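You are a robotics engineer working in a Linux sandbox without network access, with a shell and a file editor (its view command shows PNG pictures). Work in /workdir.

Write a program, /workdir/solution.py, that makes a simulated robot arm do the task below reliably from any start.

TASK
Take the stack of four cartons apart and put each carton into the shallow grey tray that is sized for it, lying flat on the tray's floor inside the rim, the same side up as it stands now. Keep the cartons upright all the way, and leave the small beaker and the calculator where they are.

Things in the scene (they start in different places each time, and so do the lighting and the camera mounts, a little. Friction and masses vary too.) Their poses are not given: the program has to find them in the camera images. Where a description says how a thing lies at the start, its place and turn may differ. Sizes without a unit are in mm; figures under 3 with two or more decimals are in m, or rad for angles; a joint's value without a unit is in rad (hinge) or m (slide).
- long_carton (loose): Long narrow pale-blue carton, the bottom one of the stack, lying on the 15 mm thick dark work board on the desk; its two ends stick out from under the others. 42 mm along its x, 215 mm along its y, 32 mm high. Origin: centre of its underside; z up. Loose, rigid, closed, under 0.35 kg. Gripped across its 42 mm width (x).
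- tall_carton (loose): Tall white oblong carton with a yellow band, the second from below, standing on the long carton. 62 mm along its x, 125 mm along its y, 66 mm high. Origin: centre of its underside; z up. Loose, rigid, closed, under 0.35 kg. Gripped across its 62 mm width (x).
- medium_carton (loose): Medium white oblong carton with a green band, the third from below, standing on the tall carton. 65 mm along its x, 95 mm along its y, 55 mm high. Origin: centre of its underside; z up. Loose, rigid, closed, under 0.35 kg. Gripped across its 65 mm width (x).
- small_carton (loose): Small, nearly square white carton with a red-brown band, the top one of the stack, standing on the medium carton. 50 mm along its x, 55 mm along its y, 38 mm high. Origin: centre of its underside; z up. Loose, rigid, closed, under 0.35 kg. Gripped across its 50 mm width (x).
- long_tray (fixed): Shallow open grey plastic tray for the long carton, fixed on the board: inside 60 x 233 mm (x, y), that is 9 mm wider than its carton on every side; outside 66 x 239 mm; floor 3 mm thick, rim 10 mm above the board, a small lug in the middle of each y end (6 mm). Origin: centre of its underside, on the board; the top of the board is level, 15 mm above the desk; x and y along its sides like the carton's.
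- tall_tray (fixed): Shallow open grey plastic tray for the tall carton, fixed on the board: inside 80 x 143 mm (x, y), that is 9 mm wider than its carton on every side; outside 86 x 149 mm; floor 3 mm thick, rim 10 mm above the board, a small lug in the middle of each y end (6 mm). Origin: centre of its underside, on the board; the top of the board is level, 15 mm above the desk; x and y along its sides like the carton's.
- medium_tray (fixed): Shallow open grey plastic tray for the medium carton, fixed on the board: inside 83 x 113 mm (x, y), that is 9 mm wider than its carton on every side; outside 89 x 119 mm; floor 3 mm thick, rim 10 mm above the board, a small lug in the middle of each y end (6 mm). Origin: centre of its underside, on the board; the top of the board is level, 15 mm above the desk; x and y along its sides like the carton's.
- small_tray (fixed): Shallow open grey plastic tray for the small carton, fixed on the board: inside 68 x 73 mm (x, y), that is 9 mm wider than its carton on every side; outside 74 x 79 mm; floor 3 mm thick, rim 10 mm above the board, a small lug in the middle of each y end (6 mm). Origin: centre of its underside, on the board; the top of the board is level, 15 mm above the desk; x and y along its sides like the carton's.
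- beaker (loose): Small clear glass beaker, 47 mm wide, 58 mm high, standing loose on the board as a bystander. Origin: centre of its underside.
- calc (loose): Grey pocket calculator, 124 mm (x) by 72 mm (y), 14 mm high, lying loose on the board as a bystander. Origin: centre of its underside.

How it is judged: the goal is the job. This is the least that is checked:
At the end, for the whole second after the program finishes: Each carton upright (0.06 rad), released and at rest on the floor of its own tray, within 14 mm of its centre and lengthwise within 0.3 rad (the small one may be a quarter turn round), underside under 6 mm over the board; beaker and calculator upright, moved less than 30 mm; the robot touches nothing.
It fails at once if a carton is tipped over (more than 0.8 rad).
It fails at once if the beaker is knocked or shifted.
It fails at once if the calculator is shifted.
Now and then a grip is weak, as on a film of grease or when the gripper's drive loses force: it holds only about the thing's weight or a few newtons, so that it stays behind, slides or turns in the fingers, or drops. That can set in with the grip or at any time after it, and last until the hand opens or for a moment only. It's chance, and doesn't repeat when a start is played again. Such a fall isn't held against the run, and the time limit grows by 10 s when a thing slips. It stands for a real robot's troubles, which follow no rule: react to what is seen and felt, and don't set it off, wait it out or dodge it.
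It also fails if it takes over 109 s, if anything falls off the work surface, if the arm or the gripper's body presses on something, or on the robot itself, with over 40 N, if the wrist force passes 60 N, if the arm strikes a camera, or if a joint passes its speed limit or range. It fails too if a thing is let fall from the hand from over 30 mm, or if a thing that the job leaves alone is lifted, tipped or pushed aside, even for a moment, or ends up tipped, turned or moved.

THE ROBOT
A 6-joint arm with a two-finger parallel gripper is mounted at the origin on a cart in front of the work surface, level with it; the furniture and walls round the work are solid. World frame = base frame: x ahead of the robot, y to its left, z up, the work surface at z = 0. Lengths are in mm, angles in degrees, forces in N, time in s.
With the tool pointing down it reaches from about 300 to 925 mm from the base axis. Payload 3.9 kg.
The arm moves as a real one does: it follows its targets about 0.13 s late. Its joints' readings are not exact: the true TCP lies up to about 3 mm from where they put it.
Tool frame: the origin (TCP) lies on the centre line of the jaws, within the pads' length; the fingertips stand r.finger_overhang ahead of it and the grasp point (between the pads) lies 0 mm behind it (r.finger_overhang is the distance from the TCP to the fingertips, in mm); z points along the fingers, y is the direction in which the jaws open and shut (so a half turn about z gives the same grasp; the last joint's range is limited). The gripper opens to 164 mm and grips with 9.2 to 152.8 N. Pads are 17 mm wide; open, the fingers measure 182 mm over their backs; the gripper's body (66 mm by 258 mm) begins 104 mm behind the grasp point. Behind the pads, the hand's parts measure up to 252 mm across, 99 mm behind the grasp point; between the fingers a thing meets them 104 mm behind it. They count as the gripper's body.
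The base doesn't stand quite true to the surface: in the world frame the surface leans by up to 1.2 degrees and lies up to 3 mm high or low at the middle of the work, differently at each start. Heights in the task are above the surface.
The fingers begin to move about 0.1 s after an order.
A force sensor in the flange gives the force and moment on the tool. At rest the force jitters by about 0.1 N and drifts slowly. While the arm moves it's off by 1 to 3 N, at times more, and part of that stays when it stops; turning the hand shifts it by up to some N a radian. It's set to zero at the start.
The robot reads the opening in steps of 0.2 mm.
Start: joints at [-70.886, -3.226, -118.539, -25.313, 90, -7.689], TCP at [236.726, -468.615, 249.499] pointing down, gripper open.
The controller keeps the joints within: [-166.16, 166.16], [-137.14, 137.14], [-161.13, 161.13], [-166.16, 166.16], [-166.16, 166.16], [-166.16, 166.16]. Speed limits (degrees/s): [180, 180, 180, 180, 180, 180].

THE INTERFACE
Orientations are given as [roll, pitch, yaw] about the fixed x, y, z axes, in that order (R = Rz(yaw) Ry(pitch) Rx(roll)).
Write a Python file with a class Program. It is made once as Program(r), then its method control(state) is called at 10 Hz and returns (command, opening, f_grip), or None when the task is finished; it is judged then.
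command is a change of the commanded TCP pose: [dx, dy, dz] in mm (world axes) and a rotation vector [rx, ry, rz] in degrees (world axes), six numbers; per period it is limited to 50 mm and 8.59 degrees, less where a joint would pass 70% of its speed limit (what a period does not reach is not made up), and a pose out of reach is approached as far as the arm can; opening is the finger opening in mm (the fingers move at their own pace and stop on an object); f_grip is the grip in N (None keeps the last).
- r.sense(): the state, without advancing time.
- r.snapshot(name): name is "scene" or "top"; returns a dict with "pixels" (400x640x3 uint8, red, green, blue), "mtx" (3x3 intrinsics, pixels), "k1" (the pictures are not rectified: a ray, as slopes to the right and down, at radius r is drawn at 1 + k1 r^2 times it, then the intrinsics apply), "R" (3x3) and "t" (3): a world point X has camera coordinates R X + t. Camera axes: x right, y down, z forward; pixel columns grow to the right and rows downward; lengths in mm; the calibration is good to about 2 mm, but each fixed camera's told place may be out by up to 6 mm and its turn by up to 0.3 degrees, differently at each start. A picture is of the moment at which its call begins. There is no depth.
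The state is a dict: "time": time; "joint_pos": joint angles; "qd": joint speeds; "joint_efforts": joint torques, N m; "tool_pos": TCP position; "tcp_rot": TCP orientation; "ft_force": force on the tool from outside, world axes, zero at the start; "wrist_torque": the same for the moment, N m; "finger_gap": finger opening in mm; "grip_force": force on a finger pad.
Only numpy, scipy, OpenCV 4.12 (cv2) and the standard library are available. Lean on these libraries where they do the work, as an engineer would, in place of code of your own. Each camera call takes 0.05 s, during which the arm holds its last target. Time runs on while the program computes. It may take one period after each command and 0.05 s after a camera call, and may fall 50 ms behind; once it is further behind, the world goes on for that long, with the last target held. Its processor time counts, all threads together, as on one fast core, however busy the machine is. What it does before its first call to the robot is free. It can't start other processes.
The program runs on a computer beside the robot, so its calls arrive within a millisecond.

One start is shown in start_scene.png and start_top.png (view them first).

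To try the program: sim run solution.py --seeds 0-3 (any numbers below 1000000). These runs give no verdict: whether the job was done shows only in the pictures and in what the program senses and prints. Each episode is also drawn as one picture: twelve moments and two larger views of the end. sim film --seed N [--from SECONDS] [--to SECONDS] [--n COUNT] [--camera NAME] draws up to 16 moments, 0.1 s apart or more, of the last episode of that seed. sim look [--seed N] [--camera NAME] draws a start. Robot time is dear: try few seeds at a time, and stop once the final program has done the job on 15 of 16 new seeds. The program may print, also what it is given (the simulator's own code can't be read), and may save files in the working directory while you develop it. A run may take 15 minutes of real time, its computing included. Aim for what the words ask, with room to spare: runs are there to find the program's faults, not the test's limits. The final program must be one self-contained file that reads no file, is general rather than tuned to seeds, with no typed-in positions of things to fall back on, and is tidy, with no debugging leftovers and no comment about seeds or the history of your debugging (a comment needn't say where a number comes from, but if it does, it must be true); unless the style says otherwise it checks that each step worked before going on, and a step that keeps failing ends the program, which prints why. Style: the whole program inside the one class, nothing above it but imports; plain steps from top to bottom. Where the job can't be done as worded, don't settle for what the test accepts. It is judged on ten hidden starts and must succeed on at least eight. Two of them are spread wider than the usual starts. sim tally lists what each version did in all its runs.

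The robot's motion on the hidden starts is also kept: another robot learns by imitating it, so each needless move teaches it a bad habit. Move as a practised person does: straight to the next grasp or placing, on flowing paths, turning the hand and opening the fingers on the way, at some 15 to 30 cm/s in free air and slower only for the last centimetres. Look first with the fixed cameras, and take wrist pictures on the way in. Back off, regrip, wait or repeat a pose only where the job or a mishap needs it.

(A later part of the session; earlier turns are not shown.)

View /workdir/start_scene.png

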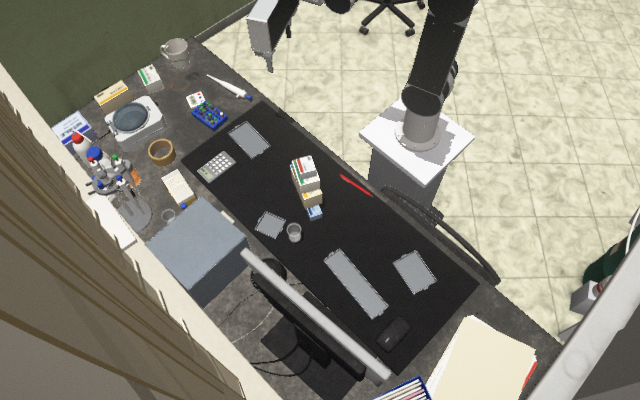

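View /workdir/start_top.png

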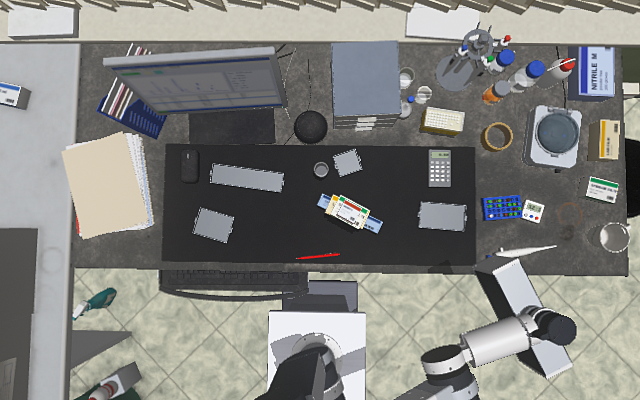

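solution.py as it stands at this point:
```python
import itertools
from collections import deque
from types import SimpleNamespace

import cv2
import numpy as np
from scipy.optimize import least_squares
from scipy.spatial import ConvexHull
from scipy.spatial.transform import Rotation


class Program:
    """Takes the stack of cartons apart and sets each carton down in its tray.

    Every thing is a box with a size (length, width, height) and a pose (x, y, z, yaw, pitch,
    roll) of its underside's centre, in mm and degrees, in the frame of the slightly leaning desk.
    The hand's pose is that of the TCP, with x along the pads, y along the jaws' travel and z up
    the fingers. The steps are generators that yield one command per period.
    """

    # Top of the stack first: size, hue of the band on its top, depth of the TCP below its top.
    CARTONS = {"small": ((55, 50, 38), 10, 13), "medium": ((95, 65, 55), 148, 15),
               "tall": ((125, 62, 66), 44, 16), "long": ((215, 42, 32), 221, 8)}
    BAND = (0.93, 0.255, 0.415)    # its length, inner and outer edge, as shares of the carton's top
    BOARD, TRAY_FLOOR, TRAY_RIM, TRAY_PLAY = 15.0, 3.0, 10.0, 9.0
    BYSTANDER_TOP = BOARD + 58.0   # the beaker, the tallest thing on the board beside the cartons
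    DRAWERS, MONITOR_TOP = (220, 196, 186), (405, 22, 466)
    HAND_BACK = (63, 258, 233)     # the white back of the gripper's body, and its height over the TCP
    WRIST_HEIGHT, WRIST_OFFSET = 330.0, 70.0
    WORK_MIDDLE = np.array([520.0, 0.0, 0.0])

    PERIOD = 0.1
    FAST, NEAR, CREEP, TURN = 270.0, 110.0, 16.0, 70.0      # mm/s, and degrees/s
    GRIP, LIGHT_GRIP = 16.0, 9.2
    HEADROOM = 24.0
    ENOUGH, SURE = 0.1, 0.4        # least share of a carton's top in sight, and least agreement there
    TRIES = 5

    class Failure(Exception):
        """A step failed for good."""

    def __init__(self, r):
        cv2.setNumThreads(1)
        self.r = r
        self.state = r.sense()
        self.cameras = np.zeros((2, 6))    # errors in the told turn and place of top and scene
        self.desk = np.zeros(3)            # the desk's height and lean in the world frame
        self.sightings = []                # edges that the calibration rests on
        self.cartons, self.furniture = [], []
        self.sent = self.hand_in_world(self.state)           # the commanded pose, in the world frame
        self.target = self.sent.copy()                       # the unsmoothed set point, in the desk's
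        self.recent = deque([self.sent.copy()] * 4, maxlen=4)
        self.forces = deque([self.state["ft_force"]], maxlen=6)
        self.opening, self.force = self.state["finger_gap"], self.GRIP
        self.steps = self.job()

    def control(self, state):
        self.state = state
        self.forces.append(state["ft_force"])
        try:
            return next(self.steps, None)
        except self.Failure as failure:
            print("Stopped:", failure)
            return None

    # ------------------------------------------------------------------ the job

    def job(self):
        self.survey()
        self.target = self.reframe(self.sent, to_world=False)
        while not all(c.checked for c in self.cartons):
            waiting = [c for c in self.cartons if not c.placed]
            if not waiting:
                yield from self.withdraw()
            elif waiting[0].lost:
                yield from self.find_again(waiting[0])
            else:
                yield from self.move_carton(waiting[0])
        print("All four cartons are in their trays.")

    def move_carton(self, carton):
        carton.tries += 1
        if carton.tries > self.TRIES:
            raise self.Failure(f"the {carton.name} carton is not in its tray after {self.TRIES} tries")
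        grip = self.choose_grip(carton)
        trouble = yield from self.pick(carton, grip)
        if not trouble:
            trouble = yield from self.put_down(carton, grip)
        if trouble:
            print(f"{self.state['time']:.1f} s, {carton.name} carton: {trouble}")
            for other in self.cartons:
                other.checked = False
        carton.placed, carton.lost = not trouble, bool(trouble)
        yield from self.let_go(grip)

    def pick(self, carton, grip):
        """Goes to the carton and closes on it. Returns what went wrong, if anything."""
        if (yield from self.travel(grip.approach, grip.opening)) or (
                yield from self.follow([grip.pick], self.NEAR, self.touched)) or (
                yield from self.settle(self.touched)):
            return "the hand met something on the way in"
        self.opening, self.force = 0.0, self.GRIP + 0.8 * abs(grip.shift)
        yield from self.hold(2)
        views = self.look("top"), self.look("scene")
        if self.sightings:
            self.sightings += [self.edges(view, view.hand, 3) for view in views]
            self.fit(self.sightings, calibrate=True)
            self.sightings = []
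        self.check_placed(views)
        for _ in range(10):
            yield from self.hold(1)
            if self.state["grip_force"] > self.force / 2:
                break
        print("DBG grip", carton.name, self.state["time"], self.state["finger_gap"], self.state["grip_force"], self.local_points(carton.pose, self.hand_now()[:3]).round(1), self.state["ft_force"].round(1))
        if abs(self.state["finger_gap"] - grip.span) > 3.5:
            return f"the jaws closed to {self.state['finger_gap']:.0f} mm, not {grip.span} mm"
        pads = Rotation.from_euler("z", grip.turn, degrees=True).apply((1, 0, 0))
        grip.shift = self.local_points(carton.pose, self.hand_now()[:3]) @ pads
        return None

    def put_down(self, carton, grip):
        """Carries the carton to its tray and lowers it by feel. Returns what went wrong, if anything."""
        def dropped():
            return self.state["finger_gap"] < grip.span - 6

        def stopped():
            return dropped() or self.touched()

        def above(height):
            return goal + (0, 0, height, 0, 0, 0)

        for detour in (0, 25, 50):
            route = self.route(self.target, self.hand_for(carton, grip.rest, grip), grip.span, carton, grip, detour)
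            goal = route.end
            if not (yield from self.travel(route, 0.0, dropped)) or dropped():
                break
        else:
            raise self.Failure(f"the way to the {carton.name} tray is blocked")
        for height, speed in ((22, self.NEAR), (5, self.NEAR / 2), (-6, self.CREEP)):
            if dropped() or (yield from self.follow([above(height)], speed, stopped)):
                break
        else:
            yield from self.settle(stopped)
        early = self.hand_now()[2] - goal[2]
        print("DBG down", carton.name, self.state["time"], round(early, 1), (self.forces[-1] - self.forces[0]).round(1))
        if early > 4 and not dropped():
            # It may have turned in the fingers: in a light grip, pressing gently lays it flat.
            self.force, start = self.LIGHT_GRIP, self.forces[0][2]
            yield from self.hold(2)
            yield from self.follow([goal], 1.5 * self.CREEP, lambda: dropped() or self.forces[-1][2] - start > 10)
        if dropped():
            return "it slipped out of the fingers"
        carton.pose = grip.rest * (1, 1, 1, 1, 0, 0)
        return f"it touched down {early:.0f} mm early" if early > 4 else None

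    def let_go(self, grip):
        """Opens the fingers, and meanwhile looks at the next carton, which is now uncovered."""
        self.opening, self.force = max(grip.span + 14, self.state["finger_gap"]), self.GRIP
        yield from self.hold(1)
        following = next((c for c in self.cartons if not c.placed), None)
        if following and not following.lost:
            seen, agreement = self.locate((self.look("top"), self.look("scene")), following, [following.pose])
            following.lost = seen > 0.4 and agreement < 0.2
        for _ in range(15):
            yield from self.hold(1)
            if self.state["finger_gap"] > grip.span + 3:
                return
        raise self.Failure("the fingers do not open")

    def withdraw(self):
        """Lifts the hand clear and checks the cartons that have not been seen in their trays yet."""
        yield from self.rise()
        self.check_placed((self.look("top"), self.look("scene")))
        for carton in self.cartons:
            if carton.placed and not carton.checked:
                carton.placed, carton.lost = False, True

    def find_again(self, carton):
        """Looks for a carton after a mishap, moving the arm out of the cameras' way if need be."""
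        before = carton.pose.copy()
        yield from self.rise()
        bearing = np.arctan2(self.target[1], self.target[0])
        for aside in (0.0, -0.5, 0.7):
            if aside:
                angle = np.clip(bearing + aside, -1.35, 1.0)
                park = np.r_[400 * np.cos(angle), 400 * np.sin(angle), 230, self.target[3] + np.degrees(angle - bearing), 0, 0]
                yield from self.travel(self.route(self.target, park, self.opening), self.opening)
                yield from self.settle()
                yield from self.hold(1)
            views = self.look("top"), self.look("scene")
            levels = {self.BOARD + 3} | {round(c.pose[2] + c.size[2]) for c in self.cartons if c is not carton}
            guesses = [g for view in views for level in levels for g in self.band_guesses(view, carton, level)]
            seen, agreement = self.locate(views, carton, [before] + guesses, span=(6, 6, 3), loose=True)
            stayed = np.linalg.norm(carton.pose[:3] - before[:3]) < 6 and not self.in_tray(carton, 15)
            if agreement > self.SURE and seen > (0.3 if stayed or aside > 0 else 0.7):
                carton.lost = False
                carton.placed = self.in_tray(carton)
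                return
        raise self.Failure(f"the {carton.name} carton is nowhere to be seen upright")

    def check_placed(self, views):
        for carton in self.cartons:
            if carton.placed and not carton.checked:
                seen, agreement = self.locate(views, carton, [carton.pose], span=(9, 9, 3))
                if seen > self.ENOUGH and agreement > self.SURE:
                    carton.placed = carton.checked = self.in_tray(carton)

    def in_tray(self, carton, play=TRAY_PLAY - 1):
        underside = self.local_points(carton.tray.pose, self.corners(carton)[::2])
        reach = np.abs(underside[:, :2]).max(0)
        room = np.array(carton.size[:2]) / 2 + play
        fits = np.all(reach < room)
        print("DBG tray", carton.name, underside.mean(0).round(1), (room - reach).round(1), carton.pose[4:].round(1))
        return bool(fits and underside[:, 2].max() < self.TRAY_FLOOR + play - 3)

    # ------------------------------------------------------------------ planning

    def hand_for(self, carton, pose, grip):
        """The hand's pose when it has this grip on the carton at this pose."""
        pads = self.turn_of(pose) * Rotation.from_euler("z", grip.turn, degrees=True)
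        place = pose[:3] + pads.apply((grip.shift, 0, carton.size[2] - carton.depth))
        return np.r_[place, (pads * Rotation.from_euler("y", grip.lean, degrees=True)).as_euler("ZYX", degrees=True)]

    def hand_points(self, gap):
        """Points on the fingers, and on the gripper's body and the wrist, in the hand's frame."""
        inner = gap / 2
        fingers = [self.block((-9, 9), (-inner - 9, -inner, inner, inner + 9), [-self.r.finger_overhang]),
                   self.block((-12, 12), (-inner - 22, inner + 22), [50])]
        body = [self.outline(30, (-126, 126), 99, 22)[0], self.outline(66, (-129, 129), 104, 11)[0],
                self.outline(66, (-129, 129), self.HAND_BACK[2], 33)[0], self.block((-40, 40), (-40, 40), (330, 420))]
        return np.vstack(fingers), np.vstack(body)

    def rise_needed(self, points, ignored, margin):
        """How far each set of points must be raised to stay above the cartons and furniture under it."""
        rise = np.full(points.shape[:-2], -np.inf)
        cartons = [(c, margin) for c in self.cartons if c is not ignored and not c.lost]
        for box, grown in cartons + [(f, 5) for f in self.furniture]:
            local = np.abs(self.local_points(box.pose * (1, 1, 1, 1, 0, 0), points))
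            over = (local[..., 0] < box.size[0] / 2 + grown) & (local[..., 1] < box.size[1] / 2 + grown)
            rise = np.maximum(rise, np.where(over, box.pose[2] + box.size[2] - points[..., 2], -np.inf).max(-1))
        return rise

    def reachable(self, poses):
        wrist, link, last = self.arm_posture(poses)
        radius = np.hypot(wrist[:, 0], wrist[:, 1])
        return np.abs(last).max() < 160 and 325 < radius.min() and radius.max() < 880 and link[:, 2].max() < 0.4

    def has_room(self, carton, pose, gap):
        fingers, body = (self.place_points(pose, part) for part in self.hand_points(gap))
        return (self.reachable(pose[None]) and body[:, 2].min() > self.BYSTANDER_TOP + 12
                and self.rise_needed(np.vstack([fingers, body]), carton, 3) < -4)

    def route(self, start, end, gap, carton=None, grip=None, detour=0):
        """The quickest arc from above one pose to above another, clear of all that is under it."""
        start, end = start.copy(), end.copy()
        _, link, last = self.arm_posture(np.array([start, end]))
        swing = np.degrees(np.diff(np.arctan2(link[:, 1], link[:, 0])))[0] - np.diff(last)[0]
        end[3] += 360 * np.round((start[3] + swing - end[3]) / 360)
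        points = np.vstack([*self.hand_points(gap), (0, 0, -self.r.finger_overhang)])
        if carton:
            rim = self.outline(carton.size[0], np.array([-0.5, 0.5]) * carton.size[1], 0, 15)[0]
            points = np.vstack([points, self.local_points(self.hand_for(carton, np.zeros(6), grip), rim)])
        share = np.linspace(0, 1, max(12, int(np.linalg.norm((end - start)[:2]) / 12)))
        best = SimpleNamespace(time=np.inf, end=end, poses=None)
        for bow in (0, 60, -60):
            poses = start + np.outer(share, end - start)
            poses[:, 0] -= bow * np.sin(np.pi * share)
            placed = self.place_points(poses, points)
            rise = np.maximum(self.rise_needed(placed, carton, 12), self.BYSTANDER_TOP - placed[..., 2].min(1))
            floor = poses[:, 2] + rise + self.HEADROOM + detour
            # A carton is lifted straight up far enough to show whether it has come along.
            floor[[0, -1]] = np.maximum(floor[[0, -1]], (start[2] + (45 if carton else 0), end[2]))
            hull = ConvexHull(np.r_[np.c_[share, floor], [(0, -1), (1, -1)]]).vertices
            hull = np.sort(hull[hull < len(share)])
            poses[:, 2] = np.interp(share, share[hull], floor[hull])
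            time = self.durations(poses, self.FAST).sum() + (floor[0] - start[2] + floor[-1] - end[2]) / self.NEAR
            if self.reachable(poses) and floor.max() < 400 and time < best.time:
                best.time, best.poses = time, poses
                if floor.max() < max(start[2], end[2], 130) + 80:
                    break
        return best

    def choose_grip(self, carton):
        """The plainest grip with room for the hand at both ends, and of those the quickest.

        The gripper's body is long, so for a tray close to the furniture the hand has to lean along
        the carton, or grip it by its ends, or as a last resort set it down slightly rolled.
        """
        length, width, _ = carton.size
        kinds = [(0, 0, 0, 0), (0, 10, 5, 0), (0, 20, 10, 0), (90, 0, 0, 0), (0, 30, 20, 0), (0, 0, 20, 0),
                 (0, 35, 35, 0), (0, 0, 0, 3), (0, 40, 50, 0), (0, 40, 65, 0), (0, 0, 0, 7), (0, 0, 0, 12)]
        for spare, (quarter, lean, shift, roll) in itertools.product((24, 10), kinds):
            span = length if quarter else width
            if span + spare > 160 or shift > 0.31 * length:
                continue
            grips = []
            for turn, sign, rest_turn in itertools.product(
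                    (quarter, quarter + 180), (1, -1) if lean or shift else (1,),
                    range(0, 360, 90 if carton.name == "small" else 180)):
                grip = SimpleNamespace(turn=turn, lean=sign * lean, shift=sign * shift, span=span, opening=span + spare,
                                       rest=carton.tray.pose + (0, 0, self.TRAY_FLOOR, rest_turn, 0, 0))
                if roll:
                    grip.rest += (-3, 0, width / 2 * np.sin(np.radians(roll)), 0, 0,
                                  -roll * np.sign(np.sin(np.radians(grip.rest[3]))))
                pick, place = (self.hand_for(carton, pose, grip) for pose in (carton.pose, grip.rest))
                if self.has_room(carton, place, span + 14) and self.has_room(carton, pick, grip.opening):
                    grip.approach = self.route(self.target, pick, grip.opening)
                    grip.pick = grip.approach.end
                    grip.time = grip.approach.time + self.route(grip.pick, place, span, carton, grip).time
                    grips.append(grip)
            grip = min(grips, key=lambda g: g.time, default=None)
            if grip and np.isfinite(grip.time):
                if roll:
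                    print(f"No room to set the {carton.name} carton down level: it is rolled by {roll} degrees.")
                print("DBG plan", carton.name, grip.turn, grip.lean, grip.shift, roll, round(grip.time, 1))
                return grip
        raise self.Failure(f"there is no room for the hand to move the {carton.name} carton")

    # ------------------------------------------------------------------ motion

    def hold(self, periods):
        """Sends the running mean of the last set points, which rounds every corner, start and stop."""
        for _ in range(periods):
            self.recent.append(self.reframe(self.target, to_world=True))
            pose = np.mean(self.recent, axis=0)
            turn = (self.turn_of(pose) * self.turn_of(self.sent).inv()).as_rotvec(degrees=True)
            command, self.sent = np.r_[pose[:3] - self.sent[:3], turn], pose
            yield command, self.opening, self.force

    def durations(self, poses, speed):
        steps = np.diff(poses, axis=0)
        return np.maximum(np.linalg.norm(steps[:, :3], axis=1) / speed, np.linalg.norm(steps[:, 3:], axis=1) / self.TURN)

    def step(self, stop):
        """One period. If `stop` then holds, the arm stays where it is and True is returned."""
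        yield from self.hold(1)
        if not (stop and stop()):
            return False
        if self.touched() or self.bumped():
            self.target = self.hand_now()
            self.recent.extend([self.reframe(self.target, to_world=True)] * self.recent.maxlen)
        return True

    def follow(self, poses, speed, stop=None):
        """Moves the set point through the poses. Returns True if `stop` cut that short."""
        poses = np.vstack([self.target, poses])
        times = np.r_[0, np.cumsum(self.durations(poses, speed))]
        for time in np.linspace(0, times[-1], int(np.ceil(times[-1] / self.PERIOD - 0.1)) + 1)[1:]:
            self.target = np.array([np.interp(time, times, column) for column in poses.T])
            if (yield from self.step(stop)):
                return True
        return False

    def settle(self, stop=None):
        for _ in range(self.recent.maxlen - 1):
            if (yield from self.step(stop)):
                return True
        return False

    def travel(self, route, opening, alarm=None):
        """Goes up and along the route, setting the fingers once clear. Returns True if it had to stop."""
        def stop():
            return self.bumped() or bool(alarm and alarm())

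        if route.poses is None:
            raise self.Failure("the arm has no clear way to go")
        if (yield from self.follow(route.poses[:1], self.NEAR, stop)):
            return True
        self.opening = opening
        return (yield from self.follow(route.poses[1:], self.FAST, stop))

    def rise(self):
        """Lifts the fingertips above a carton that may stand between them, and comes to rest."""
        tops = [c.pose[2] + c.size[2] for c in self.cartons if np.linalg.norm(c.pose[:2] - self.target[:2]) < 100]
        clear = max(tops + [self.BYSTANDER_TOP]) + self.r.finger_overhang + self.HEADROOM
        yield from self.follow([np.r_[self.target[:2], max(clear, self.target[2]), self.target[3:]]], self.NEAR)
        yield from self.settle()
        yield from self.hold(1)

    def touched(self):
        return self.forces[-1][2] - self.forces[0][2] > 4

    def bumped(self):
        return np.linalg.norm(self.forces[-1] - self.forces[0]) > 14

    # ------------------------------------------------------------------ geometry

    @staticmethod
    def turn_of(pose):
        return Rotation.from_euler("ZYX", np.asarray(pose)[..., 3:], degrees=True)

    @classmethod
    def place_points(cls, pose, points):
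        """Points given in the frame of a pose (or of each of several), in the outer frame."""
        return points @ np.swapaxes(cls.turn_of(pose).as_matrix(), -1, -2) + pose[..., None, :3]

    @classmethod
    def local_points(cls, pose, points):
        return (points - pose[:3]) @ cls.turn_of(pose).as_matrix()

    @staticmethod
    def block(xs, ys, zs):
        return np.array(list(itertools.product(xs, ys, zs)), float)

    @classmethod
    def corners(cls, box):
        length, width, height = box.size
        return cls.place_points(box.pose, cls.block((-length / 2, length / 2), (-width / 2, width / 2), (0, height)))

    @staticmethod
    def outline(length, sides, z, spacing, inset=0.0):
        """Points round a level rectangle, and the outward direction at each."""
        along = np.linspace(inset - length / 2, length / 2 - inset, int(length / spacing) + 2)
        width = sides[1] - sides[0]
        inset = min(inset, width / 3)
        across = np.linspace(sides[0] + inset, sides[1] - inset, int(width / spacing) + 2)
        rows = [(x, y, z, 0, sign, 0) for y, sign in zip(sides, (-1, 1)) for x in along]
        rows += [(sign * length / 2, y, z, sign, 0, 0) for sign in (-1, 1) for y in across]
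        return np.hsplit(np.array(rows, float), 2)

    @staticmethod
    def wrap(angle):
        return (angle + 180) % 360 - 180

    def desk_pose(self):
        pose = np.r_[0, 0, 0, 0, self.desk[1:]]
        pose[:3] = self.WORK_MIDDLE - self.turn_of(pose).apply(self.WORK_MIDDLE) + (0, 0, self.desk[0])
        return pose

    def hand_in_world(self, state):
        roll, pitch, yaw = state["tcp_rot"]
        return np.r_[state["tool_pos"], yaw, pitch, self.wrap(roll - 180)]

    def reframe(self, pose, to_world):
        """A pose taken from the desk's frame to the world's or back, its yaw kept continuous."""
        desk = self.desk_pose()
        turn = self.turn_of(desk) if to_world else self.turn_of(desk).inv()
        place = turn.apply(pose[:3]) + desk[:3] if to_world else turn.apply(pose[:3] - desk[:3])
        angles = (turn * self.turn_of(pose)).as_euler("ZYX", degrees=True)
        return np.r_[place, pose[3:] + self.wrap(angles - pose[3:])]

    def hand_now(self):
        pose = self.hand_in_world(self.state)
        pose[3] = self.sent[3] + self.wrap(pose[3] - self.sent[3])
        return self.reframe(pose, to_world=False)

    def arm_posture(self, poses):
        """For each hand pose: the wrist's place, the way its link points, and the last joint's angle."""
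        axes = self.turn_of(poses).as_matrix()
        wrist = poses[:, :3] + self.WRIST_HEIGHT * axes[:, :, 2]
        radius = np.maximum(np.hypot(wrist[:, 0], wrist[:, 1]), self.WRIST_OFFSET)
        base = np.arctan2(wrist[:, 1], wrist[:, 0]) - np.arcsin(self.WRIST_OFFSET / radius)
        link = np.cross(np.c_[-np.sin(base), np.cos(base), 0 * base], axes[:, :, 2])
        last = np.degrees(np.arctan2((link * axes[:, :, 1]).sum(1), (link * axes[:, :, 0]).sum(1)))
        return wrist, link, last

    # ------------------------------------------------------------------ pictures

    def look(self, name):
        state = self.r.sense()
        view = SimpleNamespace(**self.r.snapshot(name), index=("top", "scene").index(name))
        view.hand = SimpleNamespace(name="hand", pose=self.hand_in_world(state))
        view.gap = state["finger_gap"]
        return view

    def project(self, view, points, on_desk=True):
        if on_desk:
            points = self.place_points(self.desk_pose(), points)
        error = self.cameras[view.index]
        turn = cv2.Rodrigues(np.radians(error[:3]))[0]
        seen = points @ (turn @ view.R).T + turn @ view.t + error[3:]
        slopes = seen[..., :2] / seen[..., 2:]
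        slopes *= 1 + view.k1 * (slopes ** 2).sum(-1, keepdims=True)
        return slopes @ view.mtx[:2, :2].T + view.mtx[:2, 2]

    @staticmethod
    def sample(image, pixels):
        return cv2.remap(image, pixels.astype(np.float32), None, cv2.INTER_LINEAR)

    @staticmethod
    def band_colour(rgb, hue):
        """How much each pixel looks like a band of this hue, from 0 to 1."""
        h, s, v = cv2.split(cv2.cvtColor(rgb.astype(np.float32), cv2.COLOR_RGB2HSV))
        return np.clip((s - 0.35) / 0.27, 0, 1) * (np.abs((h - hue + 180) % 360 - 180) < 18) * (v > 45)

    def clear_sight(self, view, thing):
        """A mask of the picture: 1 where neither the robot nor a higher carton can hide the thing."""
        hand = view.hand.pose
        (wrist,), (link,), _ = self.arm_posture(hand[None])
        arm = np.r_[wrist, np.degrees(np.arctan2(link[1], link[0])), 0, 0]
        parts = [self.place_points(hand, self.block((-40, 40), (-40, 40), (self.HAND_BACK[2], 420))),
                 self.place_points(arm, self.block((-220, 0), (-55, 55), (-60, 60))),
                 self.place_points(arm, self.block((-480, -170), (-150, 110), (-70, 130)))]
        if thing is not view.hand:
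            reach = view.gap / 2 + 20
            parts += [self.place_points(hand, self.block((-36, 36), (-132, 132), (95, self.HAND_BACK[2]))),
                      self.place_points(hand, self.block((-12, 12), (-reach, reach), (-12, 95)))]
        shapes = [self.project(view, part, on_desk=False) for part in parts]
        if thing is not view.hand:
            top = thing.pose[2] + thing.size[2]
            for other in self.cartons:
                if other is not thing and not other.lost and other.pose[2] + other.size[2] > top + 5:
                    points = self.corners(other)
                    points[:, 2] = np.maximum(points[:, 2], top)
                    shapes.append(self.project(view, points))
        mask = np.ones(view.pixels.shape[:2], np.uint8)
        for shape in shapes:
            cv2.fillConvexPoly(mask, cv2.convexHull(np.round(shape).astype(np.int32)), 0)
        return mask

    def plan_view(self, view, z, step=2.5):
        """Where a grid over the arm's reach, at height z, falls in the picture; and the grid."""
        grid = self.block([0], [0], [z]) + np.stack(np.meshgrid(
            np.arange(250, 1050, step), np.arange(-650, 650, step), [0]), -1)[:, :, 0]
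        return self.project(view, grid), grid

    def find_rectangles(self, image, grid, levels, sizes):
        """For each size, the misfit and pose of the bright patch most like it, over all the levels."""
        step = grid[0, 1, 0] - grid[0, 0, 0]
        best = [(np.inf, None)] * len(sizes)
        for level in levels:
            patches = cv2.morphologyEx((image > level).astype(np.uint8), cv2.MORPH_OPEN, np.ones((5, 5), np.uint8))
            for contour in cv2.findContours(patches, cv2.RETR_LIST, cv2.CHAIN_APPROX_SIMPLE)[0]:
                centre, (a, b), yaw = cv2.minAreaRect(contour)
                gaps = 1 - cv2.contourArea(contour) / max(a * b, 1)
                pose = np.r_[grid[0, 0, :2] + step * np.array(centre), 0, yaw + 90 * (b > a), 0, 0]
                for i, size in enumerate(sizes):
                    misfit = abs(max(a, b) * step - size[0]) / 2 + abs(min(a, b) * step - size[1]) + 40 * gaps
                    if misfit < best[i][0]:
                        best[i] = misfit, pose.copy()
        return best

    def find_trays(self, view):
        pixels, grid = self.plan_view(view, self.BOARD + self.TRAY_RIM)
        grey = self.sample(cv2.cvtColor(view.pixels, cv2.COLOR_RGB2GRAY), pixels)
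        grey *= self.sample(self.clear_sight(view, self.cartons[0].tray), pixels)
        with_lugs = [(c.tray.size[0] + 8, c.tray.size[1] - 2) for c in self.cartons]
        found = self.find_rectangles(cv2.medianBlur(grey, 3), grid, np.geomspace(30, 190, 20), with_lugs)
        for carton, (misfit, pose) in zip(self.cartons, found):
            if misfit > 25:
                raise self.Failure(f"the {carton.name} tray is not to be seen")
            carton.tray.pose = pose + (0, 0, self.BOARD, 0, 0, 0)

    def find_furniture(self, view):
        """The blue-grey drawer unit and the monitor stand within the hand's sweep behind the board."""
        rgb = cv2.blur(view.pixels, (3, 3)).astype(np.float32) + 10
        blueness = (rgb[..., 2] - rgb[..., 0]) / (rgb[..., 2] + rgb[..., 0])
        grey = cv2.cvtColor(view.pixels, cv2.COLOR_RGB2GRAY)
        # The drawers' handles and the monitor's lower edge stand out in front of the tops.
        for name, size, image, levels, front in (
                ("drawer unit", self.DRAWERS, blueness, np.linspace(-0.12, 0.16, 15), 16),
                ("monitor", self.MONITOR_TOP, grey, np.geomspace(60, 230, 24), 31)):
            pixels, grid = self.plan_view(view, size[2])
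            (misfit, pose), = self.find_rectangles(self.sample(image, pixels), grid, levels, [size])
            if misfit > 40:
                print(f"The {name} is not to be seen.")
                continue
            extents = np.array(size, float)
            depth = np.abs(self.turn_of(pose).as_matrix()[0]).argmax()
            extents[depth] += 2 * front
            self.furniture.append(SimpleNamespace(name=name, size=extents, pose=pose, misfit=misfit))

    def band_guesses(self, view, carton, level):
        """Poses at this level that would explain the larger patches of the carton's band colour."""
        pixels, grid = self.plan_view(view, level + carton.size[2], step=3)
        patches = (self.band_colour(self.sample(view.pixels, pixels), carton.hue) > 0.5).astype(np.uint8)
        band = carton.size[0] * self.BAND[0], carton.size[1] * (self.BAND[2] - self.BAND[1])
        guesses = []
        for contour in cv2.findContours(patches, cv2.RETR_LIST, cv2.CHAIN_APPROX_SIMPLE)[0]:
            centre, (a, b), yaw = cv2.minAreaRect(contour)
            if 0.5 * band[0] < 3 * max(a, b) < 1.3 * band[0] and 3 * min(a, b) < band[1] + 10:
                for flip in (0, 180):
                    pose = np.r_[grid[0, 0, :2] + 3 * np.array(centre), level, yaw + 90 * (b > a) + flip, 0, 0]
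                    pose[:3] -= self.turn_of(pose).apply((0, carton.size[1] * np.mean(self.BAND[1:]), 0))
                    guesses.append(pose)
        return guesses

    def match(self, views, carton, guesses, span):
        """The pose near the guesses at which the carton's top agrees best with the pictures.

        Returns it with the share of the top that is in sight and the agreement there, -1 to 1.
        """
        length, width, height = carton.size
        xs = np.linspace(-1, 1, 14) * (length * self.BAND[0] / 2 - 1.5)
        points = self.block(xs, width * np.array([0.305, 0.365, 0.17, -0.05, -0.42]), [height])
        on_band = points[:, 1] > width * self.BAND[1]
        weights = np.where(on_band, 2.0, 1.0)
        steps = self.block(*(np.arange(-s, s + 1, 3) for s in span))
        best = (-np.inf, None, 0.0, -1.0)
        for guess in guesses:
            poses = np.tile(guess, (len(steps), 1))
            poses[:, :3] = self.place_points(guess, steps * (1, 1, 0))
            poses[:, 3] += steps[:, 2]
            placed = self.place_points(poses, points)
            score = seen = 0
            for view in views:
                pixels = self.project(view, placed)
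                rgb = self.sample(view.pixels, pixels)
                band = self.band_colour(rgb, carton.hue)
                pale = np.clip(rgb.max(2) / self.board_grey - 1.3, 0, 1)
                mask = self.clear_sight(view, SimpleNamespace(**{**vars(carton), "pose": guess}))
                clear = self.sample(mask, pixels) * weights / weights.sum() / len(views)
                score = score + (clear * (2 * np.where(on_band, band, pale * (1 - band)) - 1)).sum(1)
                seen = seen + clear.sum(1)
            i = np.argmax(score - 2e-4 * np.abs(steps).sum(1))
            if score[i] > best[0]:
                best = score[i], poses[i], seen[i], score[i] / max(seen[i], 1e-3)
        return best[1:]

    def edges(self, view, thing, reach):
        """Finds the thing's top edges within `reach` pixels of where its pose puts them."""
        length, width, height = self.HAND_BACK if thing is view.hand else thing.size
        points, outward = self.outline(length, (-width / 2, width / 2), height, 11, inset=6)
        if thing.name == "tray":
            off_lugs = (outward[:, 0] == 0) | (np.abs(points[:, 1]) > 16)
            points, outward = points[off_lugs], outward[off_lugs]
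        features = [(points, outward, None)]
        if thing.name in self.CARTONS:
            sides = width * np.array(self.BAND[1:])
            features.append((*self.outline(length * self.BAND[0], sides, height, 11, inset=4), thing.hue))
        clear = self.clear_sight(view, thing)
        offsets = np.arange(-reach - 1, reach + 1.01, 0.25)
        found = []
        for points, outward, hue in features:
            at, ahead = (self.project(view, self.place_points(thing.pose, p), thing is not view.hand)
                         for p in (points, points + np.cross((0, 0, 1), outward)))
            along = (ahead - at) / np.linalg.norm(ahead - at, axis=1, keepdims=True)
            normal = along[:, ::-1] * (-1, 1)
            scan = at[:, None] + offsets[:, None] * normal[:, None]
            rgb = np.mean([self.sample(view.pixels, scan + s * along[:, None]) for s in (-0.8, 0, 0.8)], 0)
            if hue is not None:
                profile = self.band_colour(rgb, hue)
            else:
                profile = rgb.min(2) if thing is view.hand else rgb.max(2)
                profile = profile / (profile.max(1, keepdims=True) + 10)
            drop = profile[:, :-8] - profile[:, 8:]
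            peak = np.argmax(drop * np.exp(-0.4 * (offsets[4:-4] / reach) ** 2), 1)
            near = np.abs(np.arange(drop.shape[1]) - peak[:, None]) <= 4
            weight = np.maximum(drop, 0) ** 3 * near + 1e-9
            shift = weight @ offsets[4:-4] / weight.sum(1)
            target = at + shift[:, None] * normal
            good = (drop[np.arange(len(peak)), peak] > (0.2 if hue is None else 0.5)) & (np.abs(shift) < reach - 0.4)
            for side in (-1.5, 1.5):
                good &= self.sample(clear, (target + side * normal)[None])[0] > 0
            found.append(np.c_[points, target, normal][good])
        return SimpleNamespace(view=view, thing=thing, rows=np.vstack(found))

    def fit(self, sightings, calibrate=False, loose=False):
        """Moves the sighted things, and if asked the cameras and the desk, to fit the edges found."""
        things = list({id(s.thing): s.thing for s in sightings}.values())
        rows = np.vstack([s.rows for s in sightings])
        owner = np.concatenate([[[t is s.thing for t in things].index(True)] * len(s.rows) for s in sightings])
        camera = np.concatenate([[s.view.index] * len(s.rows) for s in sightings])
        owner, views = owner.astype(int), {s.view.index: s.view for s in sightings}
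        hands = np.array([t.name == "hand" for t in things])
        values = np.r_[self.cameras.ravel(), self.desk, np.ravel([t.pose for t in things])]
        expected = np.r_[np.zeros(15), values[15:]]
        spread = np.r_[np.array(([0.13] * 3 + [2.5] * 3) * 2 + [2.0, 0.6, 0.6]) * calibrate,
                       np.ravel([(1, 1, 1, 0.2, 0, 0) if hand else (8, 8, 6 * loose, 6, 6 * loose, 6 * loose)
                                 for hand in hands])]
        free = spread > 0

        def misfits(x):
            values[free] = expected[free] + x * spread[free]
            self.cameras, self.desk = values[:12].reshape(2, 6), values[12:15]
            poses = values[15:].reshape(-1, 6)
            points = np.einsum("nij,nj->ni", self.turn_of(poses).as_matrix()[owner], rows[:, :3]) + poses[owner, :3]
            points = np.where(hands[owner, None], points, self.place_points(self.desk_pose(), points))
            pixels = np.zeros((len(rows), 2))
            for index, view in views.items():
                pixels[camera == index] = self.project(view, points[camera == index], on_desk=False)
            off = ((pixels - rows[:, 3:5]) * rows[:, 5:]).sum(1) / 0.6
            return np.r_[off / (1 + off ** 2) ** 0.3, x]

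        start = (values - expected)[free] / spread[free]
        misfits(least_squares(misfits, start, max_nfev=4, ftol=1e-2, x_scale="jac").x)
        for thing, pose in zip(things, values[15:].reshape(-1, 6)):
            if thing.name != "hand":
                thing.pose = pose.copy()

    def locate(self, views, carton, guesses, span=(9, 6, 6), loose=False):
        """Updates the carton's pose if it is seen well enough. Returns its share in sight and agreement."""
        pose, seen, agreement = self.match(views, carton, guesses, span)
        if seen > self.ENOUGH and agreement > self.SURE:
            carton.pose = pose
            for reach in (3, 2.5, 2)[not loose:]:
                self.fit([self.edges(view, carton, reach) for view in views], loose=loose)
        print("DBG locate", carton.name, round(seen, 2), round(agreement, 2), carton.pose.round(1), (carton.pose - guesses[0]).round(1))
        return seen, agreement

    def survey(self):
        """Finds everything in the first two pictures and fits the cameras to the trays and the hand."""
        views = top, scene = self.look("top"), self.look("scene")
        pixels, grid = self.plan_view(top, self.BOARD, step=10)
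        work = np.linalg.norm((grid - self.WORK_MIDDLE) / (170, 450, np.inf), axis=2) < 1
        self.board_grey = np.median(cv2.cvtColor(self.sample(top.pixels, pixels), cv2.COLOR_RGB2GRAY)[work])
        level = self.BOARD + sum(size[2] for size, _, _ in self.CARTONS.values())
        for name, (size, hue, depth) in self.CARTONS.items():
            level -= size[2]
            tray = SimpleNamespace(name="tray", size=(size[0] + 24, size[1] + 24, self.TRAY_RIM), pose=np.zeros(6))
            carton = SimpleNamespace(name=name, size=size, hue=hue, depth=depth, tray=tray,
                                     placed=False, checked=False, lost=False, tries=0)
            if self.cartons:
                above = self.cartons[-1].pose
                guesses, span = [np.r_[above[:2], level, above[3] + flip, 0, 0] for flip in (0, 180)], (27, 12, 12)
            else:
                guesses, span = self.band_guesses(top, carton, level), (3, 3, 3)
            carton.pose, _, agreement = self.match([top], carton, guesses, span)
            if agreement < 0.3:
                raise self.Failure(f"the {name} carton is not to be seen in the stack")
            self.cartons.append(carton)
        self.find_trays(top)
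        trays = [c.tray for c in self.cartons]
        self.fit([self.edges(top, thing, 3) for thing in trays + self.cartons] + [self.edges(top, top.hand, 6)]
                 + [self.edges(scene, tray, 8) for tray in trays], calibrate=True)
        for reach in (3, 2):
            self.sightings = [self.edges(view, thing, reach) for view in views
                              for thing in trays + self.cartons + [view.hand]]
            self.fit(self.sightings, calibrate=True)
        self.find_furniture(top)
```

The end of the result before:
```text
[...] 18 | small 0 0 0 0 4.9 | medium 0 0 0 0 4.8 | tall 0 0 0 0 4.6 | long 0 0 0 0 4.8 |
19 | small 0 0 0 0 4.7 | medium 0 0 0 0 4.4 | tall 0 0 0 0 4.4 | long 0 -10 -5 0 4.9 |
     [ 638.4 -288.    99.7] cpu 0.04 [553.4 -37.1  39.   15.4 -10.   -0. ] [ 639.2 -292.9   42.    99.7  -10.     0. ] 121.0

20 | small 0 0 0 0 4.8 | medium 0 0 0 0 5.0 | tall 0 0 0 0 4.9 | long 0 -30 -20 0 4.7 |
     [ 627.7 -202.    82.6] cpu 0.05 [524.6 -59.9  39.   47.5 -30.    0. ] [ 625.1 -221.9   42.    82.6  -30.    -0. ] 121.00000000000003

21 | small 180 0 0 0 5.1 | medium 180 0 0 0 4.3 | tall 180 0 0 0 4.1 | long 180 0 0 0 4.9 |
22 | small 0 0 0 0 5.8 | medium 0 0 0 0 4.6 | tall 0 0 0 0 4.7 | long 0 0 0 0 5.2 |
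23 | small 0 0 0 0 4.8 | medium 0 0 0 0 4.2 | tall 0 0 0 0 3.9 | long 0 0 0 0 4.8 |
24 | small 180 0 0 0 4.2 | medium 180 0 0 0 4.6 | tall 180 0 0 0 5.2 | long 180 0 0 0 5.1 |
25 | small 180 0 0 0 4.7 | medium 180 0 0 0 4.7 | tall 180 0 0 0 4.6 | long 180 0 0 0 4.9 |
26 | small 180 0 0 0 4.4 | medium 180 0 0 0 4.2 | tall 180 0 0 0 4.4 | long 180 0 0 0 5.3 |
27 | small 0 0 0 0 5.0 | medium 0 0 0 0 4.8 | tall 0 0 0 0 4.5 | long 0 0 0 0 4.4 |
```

```bash
cd /workdir; mkdir -p logs; python3 - <<'E'
s=open('solution.py').read()
s=s.replace('''                    grips.append(grip)
''','''                    grip.time += 1.0 * (rest_turn % 180 != 0)      # crosswise there is less play in the tray
                    grips.append(grip)
''')
open('solution.py','w').write(s)
E
cat > tail.py <<'E'


import pickle, time as _t
_P = Program
class Program(_P):
    def __init__(s, r):
        s.log=[]; s.pics=[]; super().__init__(r)
    def look(s, n):
        v=super().look(n); s.pics.append((n,s.r.sense(),dict(vars(v)))); return v
    def control(s, st):
        try: out=super().control(st)
        except Exception:
            import traceback; print(traceback.format_exc()); out=None
        s.log.append((st,s.sent.copy(),s.opening,s.force))
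        if out is None:
            tag='%d'%abs(s.pics[0][2]['t'][0]*1000)
            print('log',tag,'desk',s.desk.round(2),'stalls',[(round(a[0]['time'],1),round(b[0]['time']-a[0]['time'],2)) for a,b in zip(s.log,s.log[1:]) if b[0]['time']-a[0]['time']>.21])
            pickle.dump((s.log,s.pics,s.cameras,s.desk,[dict(vars(c)) for c in s.cartons]),open('logs/%s.pkl'%tag,'wb'))
        return out
E
cat solution.py tail.py > dev.py; sim run dev.py --seeds 0-1
```

```text
seed 0: ran (38.79 s, 1.49 s of it while the program computed)
  peaks (forces smoothed over 0.04 s; joint_speed as a share of its limit): {'wrist_N': 24.63, 'joint_speed': 0.46}
  printed:
    DBG plan small 180 0 0 0 4.7
    DBG grip small 4.7333 49.91 1.9128373637795448 [ 0.7 -1.3 25.4] [ 4.7 -2.9  0. ]
    DBG down small 5.3333 182.9 [-0.8 -1.3 -0.2]
    5.3 s, small carton: it slipped out of the fingers
    DBG locate small 1.0 0.36 [511.  -85.5 168.   74.    0.    0. ] [0. 0. 0. 0. 0. 0.]
    DBG tray small [-353.5  -25.   153. ] [-343.1  -15.1] [0. 0.]
    DBG locate small 1.0 0.92 [ 5.105e+02 -8.510e+01  1.686e+02  7.400e+01  0.000e+00  3.000e-01] [-0.6  0.4  0.6 -0.   0.   0.3]
    DBG tray small [-353.1  -24.4  153.6] [-342.7  -14.5] [0.  0.3]
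    DBG tray small [-353.1  -24.4  153.6] [-349.7  -21.5] [0.  0.3]
    DBG plan small 180 0 0 0 3.7
    DBG grip small 10.4 49.91 15.931117236614227 [-0.3 -0.4 25.7] [ 5.2 -3.1  0.6]
    DBG down small 13.8 -0.3 [-3.9 -1.7 14.2]
    DBG locate medium 1.0 0.78 [510.5 -97.4 113.   77.4   0.    0. ] [-0.3 -0.1  0.   0.4  0.   0. ]
    DBG plan medium 270 0 0 0 4.2
    14.4 s, medium carton: the hand met something on the way in
    DBG locate medium 1.0 0.81 [ 5.103e+02 -9.870e+01  1.121e+02  7.750e+01  1.100e+00 -2.000e-01] [-0.2 -1.2 -0.9  0.   1.1 -0.2]
    DBG tray medium [128.3  78.6  97.1] [-123.3  -83.7] [ 1.1 -0.2]
    DBG tray medium [128.3  78.6  97.1] [-130.3  -90.7] [ 1.1 -0.2]
    DBG plan medium 270 0 0 0 3.6
    DBG locate small 1.0 0.85 [512.4 268.3  18.   86.    0.    0. ] [ 1.  -0.5  0.   0.1  0.   0. ]
    DBG tray small [-0.4 -1.   3. ] [7.5 6.9] [0. 0.]
    DBG grip medium 18.775 95.04599999999999 15.960512975070742 [-0.7 -0.4 40.8] [-7.9 -1.7  1.9]
    DBG down medium 21.775 -4.8 [ 0.8 -1.4 -0.5]
    DBG locate tall 0.49 0.97 [512.3 -92.   47.   81.7   0.    0. ] [-3.3  0.6  0.  -3.5  0.   0. ]
    DBG plan tall 0 0 0 0 4.0
    DBG locate medium 0.59 0.83 [ 627.2 -192.7   18.   108.7    0.     0. ] [ 0.4  1.3  0.  -0.5  0.   0. ]
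    DBG tray medium [ 1.1 -0.8  3. ] [6.6 6.8] [0. 0.]
    DBG grip tall 24.675 62.062 15.884165223687887 [-0.4 -0.6 51. ] [ -7.5 -13.7   3.6]
    DBG down tall 27.675 1.5 [-2.2  4.  13.6]
    DBG locate long 1.0 0.62 [516.  -82.8  15.   79.7   0.    0. ] [-0.4  0.   0.  -0.   0.   0. ]
    DBG plan long 0 0 0 0 5.1
    28.4 s, long carton: the hand met something on the way in
    DBG locate long 1.0 0.62 [515.3 -82.5  15.6  79.7  -0.    1.4] [-0.7  0.2  0.6 -0.  -0.   1.4]
    DBG tray long [-406.4 -123.2    0.6] [-393.3 -123. ] [-0.   1.4]
    DBG tray long [-406.4 -123.2    0.6] [-400.3 -130. ] [-0.   1.4]
    DBG plan long 0 0 0 0 4.7
    DBG locate small 1.0 0.86 [512.4 268.3  18.   86.2   0.    0. ] [ 0.  -0.1  0.   0.2  0.   0. ]
    DBG tray small [-0.5 -1.1  3. ] [7.4 6.8] [0. 0.]
    DBG locate medium 0.58 0.86 [ 627.2 -192.7   18.   108.6    0.     0. ] [ 0.1  0.   0.  -0.1  0.   0. ]
    DBG tray medium [ 1.1 -0.9  3. ] [6.6 6.6] [0. 0.]
    DBG locate tall 1.0 0.99 [ 472.7 -353.5   18.    95.7    0.     0. ] [-0.2 -0.8  0.  -0.1  0.   0. ]
    DBG tray tall [-0.7  0.3  3. ] [7.2 7.6] [0. 0.]
    DBG grip long 32.1917 42.098 15.831625163555145 [-0.4 -0.4 24.7] [ -9.4 -13.4   3.7]
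    DBG down long 36.1917 -1.1 [-3.6 -3.2 11.3]
    DBG locate long 0.46 0.52 [409.2 326.5  18.   87.9   0.    0. ] [ 0.5 -2.   0.   0.2  0.   0. ]
    DBG tray long [-2.  -0.6  3. ] [5.9 7. ] [0. 0.]
    All four cartons are in their trays.
    log 8312 desk [-0.09  0.62  0.85] stalls [(0.0, 0.84), (3.5, 0.29), (6.4, 0.33), (8.1, 0.43), (15.8, 0.38), (29.4, 0.37), (31.9, 0.25)]
seed 1: ran (31.47 s, 1.38 s of it while the program computed)
  peaks (forces smoothed over 0.04 s; joint_speed as a share of its limit): {'wrist_N': 23.9, 'joint_speed': 0.35}
  printed:
    DBG plan small 0 0 0 0 4.9
    DBG grip small 4.525 49.91 15.984205305576324 [-1.   0.8 27.8] [-0.6 -0.6  1.3]
    DBG down small 7.225 2.8 [-7.2 -3.5 19.2]
    DBG locate medium 1.0 0.87 [531.4 124.9 113.  288.7   0.    0. ] [ 0.3 -0.1  0.  -0.1  0.   0. ]
    DBG plan medium 0 0 0 0 4.4
    7.8 s, medium carton: the hand met something on the way in
    DBG locate medium 1.0 0.88 [529.9 123.8 113.  288.6  -0.6  -2. ] [-1.5 -1.1 -0.  -0.1 -0.6 -2. ]
    DBG tray medium [393.2  26.8  98. ] [-387.8  -30.1] [-0.6 -2. ]
    DBG tray medium [393.2  26.8  98. ] [-394.8  -37.1] [-0.6 -2. ]
    DBG plan medium 0 0 0 0 3.9
    DBG locate small 0.68 0.82 [416.7 268.3  18.  254.6   0.    0. ] [ 2.2 -0.1  0.   0.3  0.   0. ]
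    DBG tray small [ 2.  -1.9  3. ] [5.9 6. ] [0. 0.]
    DBG grip medium 11.325 65.1 15.89460473303916 [ 0.4  0.1 40.9] [-0.5 -0.4  1.2]
    DBG down medium 15.125 -4.6 [-0.1 -1.   2.1]
    DBG locate tall 1.0 1.0 [528.5 130.1  47.  288.2   0.    0. ] [ 0.2 -0.   0.   0.2  0.   0. ]
    DBG plan tall 0 0 0 0 4.2
    DBG locate medium 1.0 0.86 [ 495.2 -267.    18.   261.4    0.     0. ] [0.9 1.6 0.  0.4 0.  0. ]
    DBG tray medium [ 1.8 -0.6  3. ] [6. 7.] [0. 0.]
    DBG grip tall 18.625 61.845 15.990439653396606 [ 0.5  0.2 50.8] [-1.2 -0.6  1.1]
    DBG down tall 21.225 0.6 [-8.2 -3.4 15.3]
    DBG locate long 0.54 0.72 [529.1 132.7  15.  289.1   0.    0. ] [-0.1  0.2  0.  -0.   0.   0. ]
    DBG plan long 0 35 35 0 4.4
    21.8 s, long carton: the hand met something on the way in
    DBG locate long 0.63 0.66 [ 5.271e+02  1.320e+02  1.390e+01  2.891e+02 -3.000e-01 -4.100e+00] [-2.  -0.7 -1.1  0.  -0.3 -4.1]
    DBG tray long [280.8 150.2  -1.1] [-264.1 -179.9] [-0.3 -4.1]
    DBG tray long [280.8 150.2  -1.1] [-271.1 -186.9] [-0.3 -4.1]
    DBG plan long 0 35 35 0 4.0
    DBG locate small 1.0 0.95 [416.6 268.6  18.  254.6   0.    0. ] [-0.   0.3  0.   0.   0.   0. ]
    DBG tray small [ 2.3 -1.8  3. ] [5.6 6.1] [0. 0.]
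    DBG locate medium 0.5 0.97 [ 495.1 -267.6   18.   261.2    0.     0. ] [-0.1 -0.6  0.  -0.2  0.   0. ]
    DBG tray medium [ 1.1 -0.6  3. ] [6.7 7.1] [0. 0.]
    DBG locate tall 1.0 0.99 [612.1 241.3  18.  289.4   0.    0. ] [ 1.1 -0.5  0.   0.1  0.   0. ]
    DBG tray tall [-0.8 -0.9  3. ] [7.1 7. ] [0. 0.]
    DBG grip long 25.275 41.88099999999999 43.5443563747512 [35.4  0.1 24.8] [-0.5 -2.2 -1.3]
    DBG down long 28.775 1.2 [-6.3  1.3 15.1]
    DBG locate long 0.68 0.6 [ 644.1 -164.    18.   263.1    0.     0. ] [ 0.8  0.5  0.  -0.1  0.   0. ]
    DBG tray long [ 0.6 -0.8  3. ] [7.4 6.9] [0. 0.]
    All four cartons are in their trays.
    log 1067 desk [-1.85  0.72 -0.02] stalls [(0.0, 0.86), (4.3, 0.27), (8.9, 0.4), (22.8, 0.49), (25.0, 0.26)]
seed 0 drawn, picture: /workdir/pics/film_32_0.png
seed 1 drawn, picture: /workdir/pics/film_32_1.png
2 run
```

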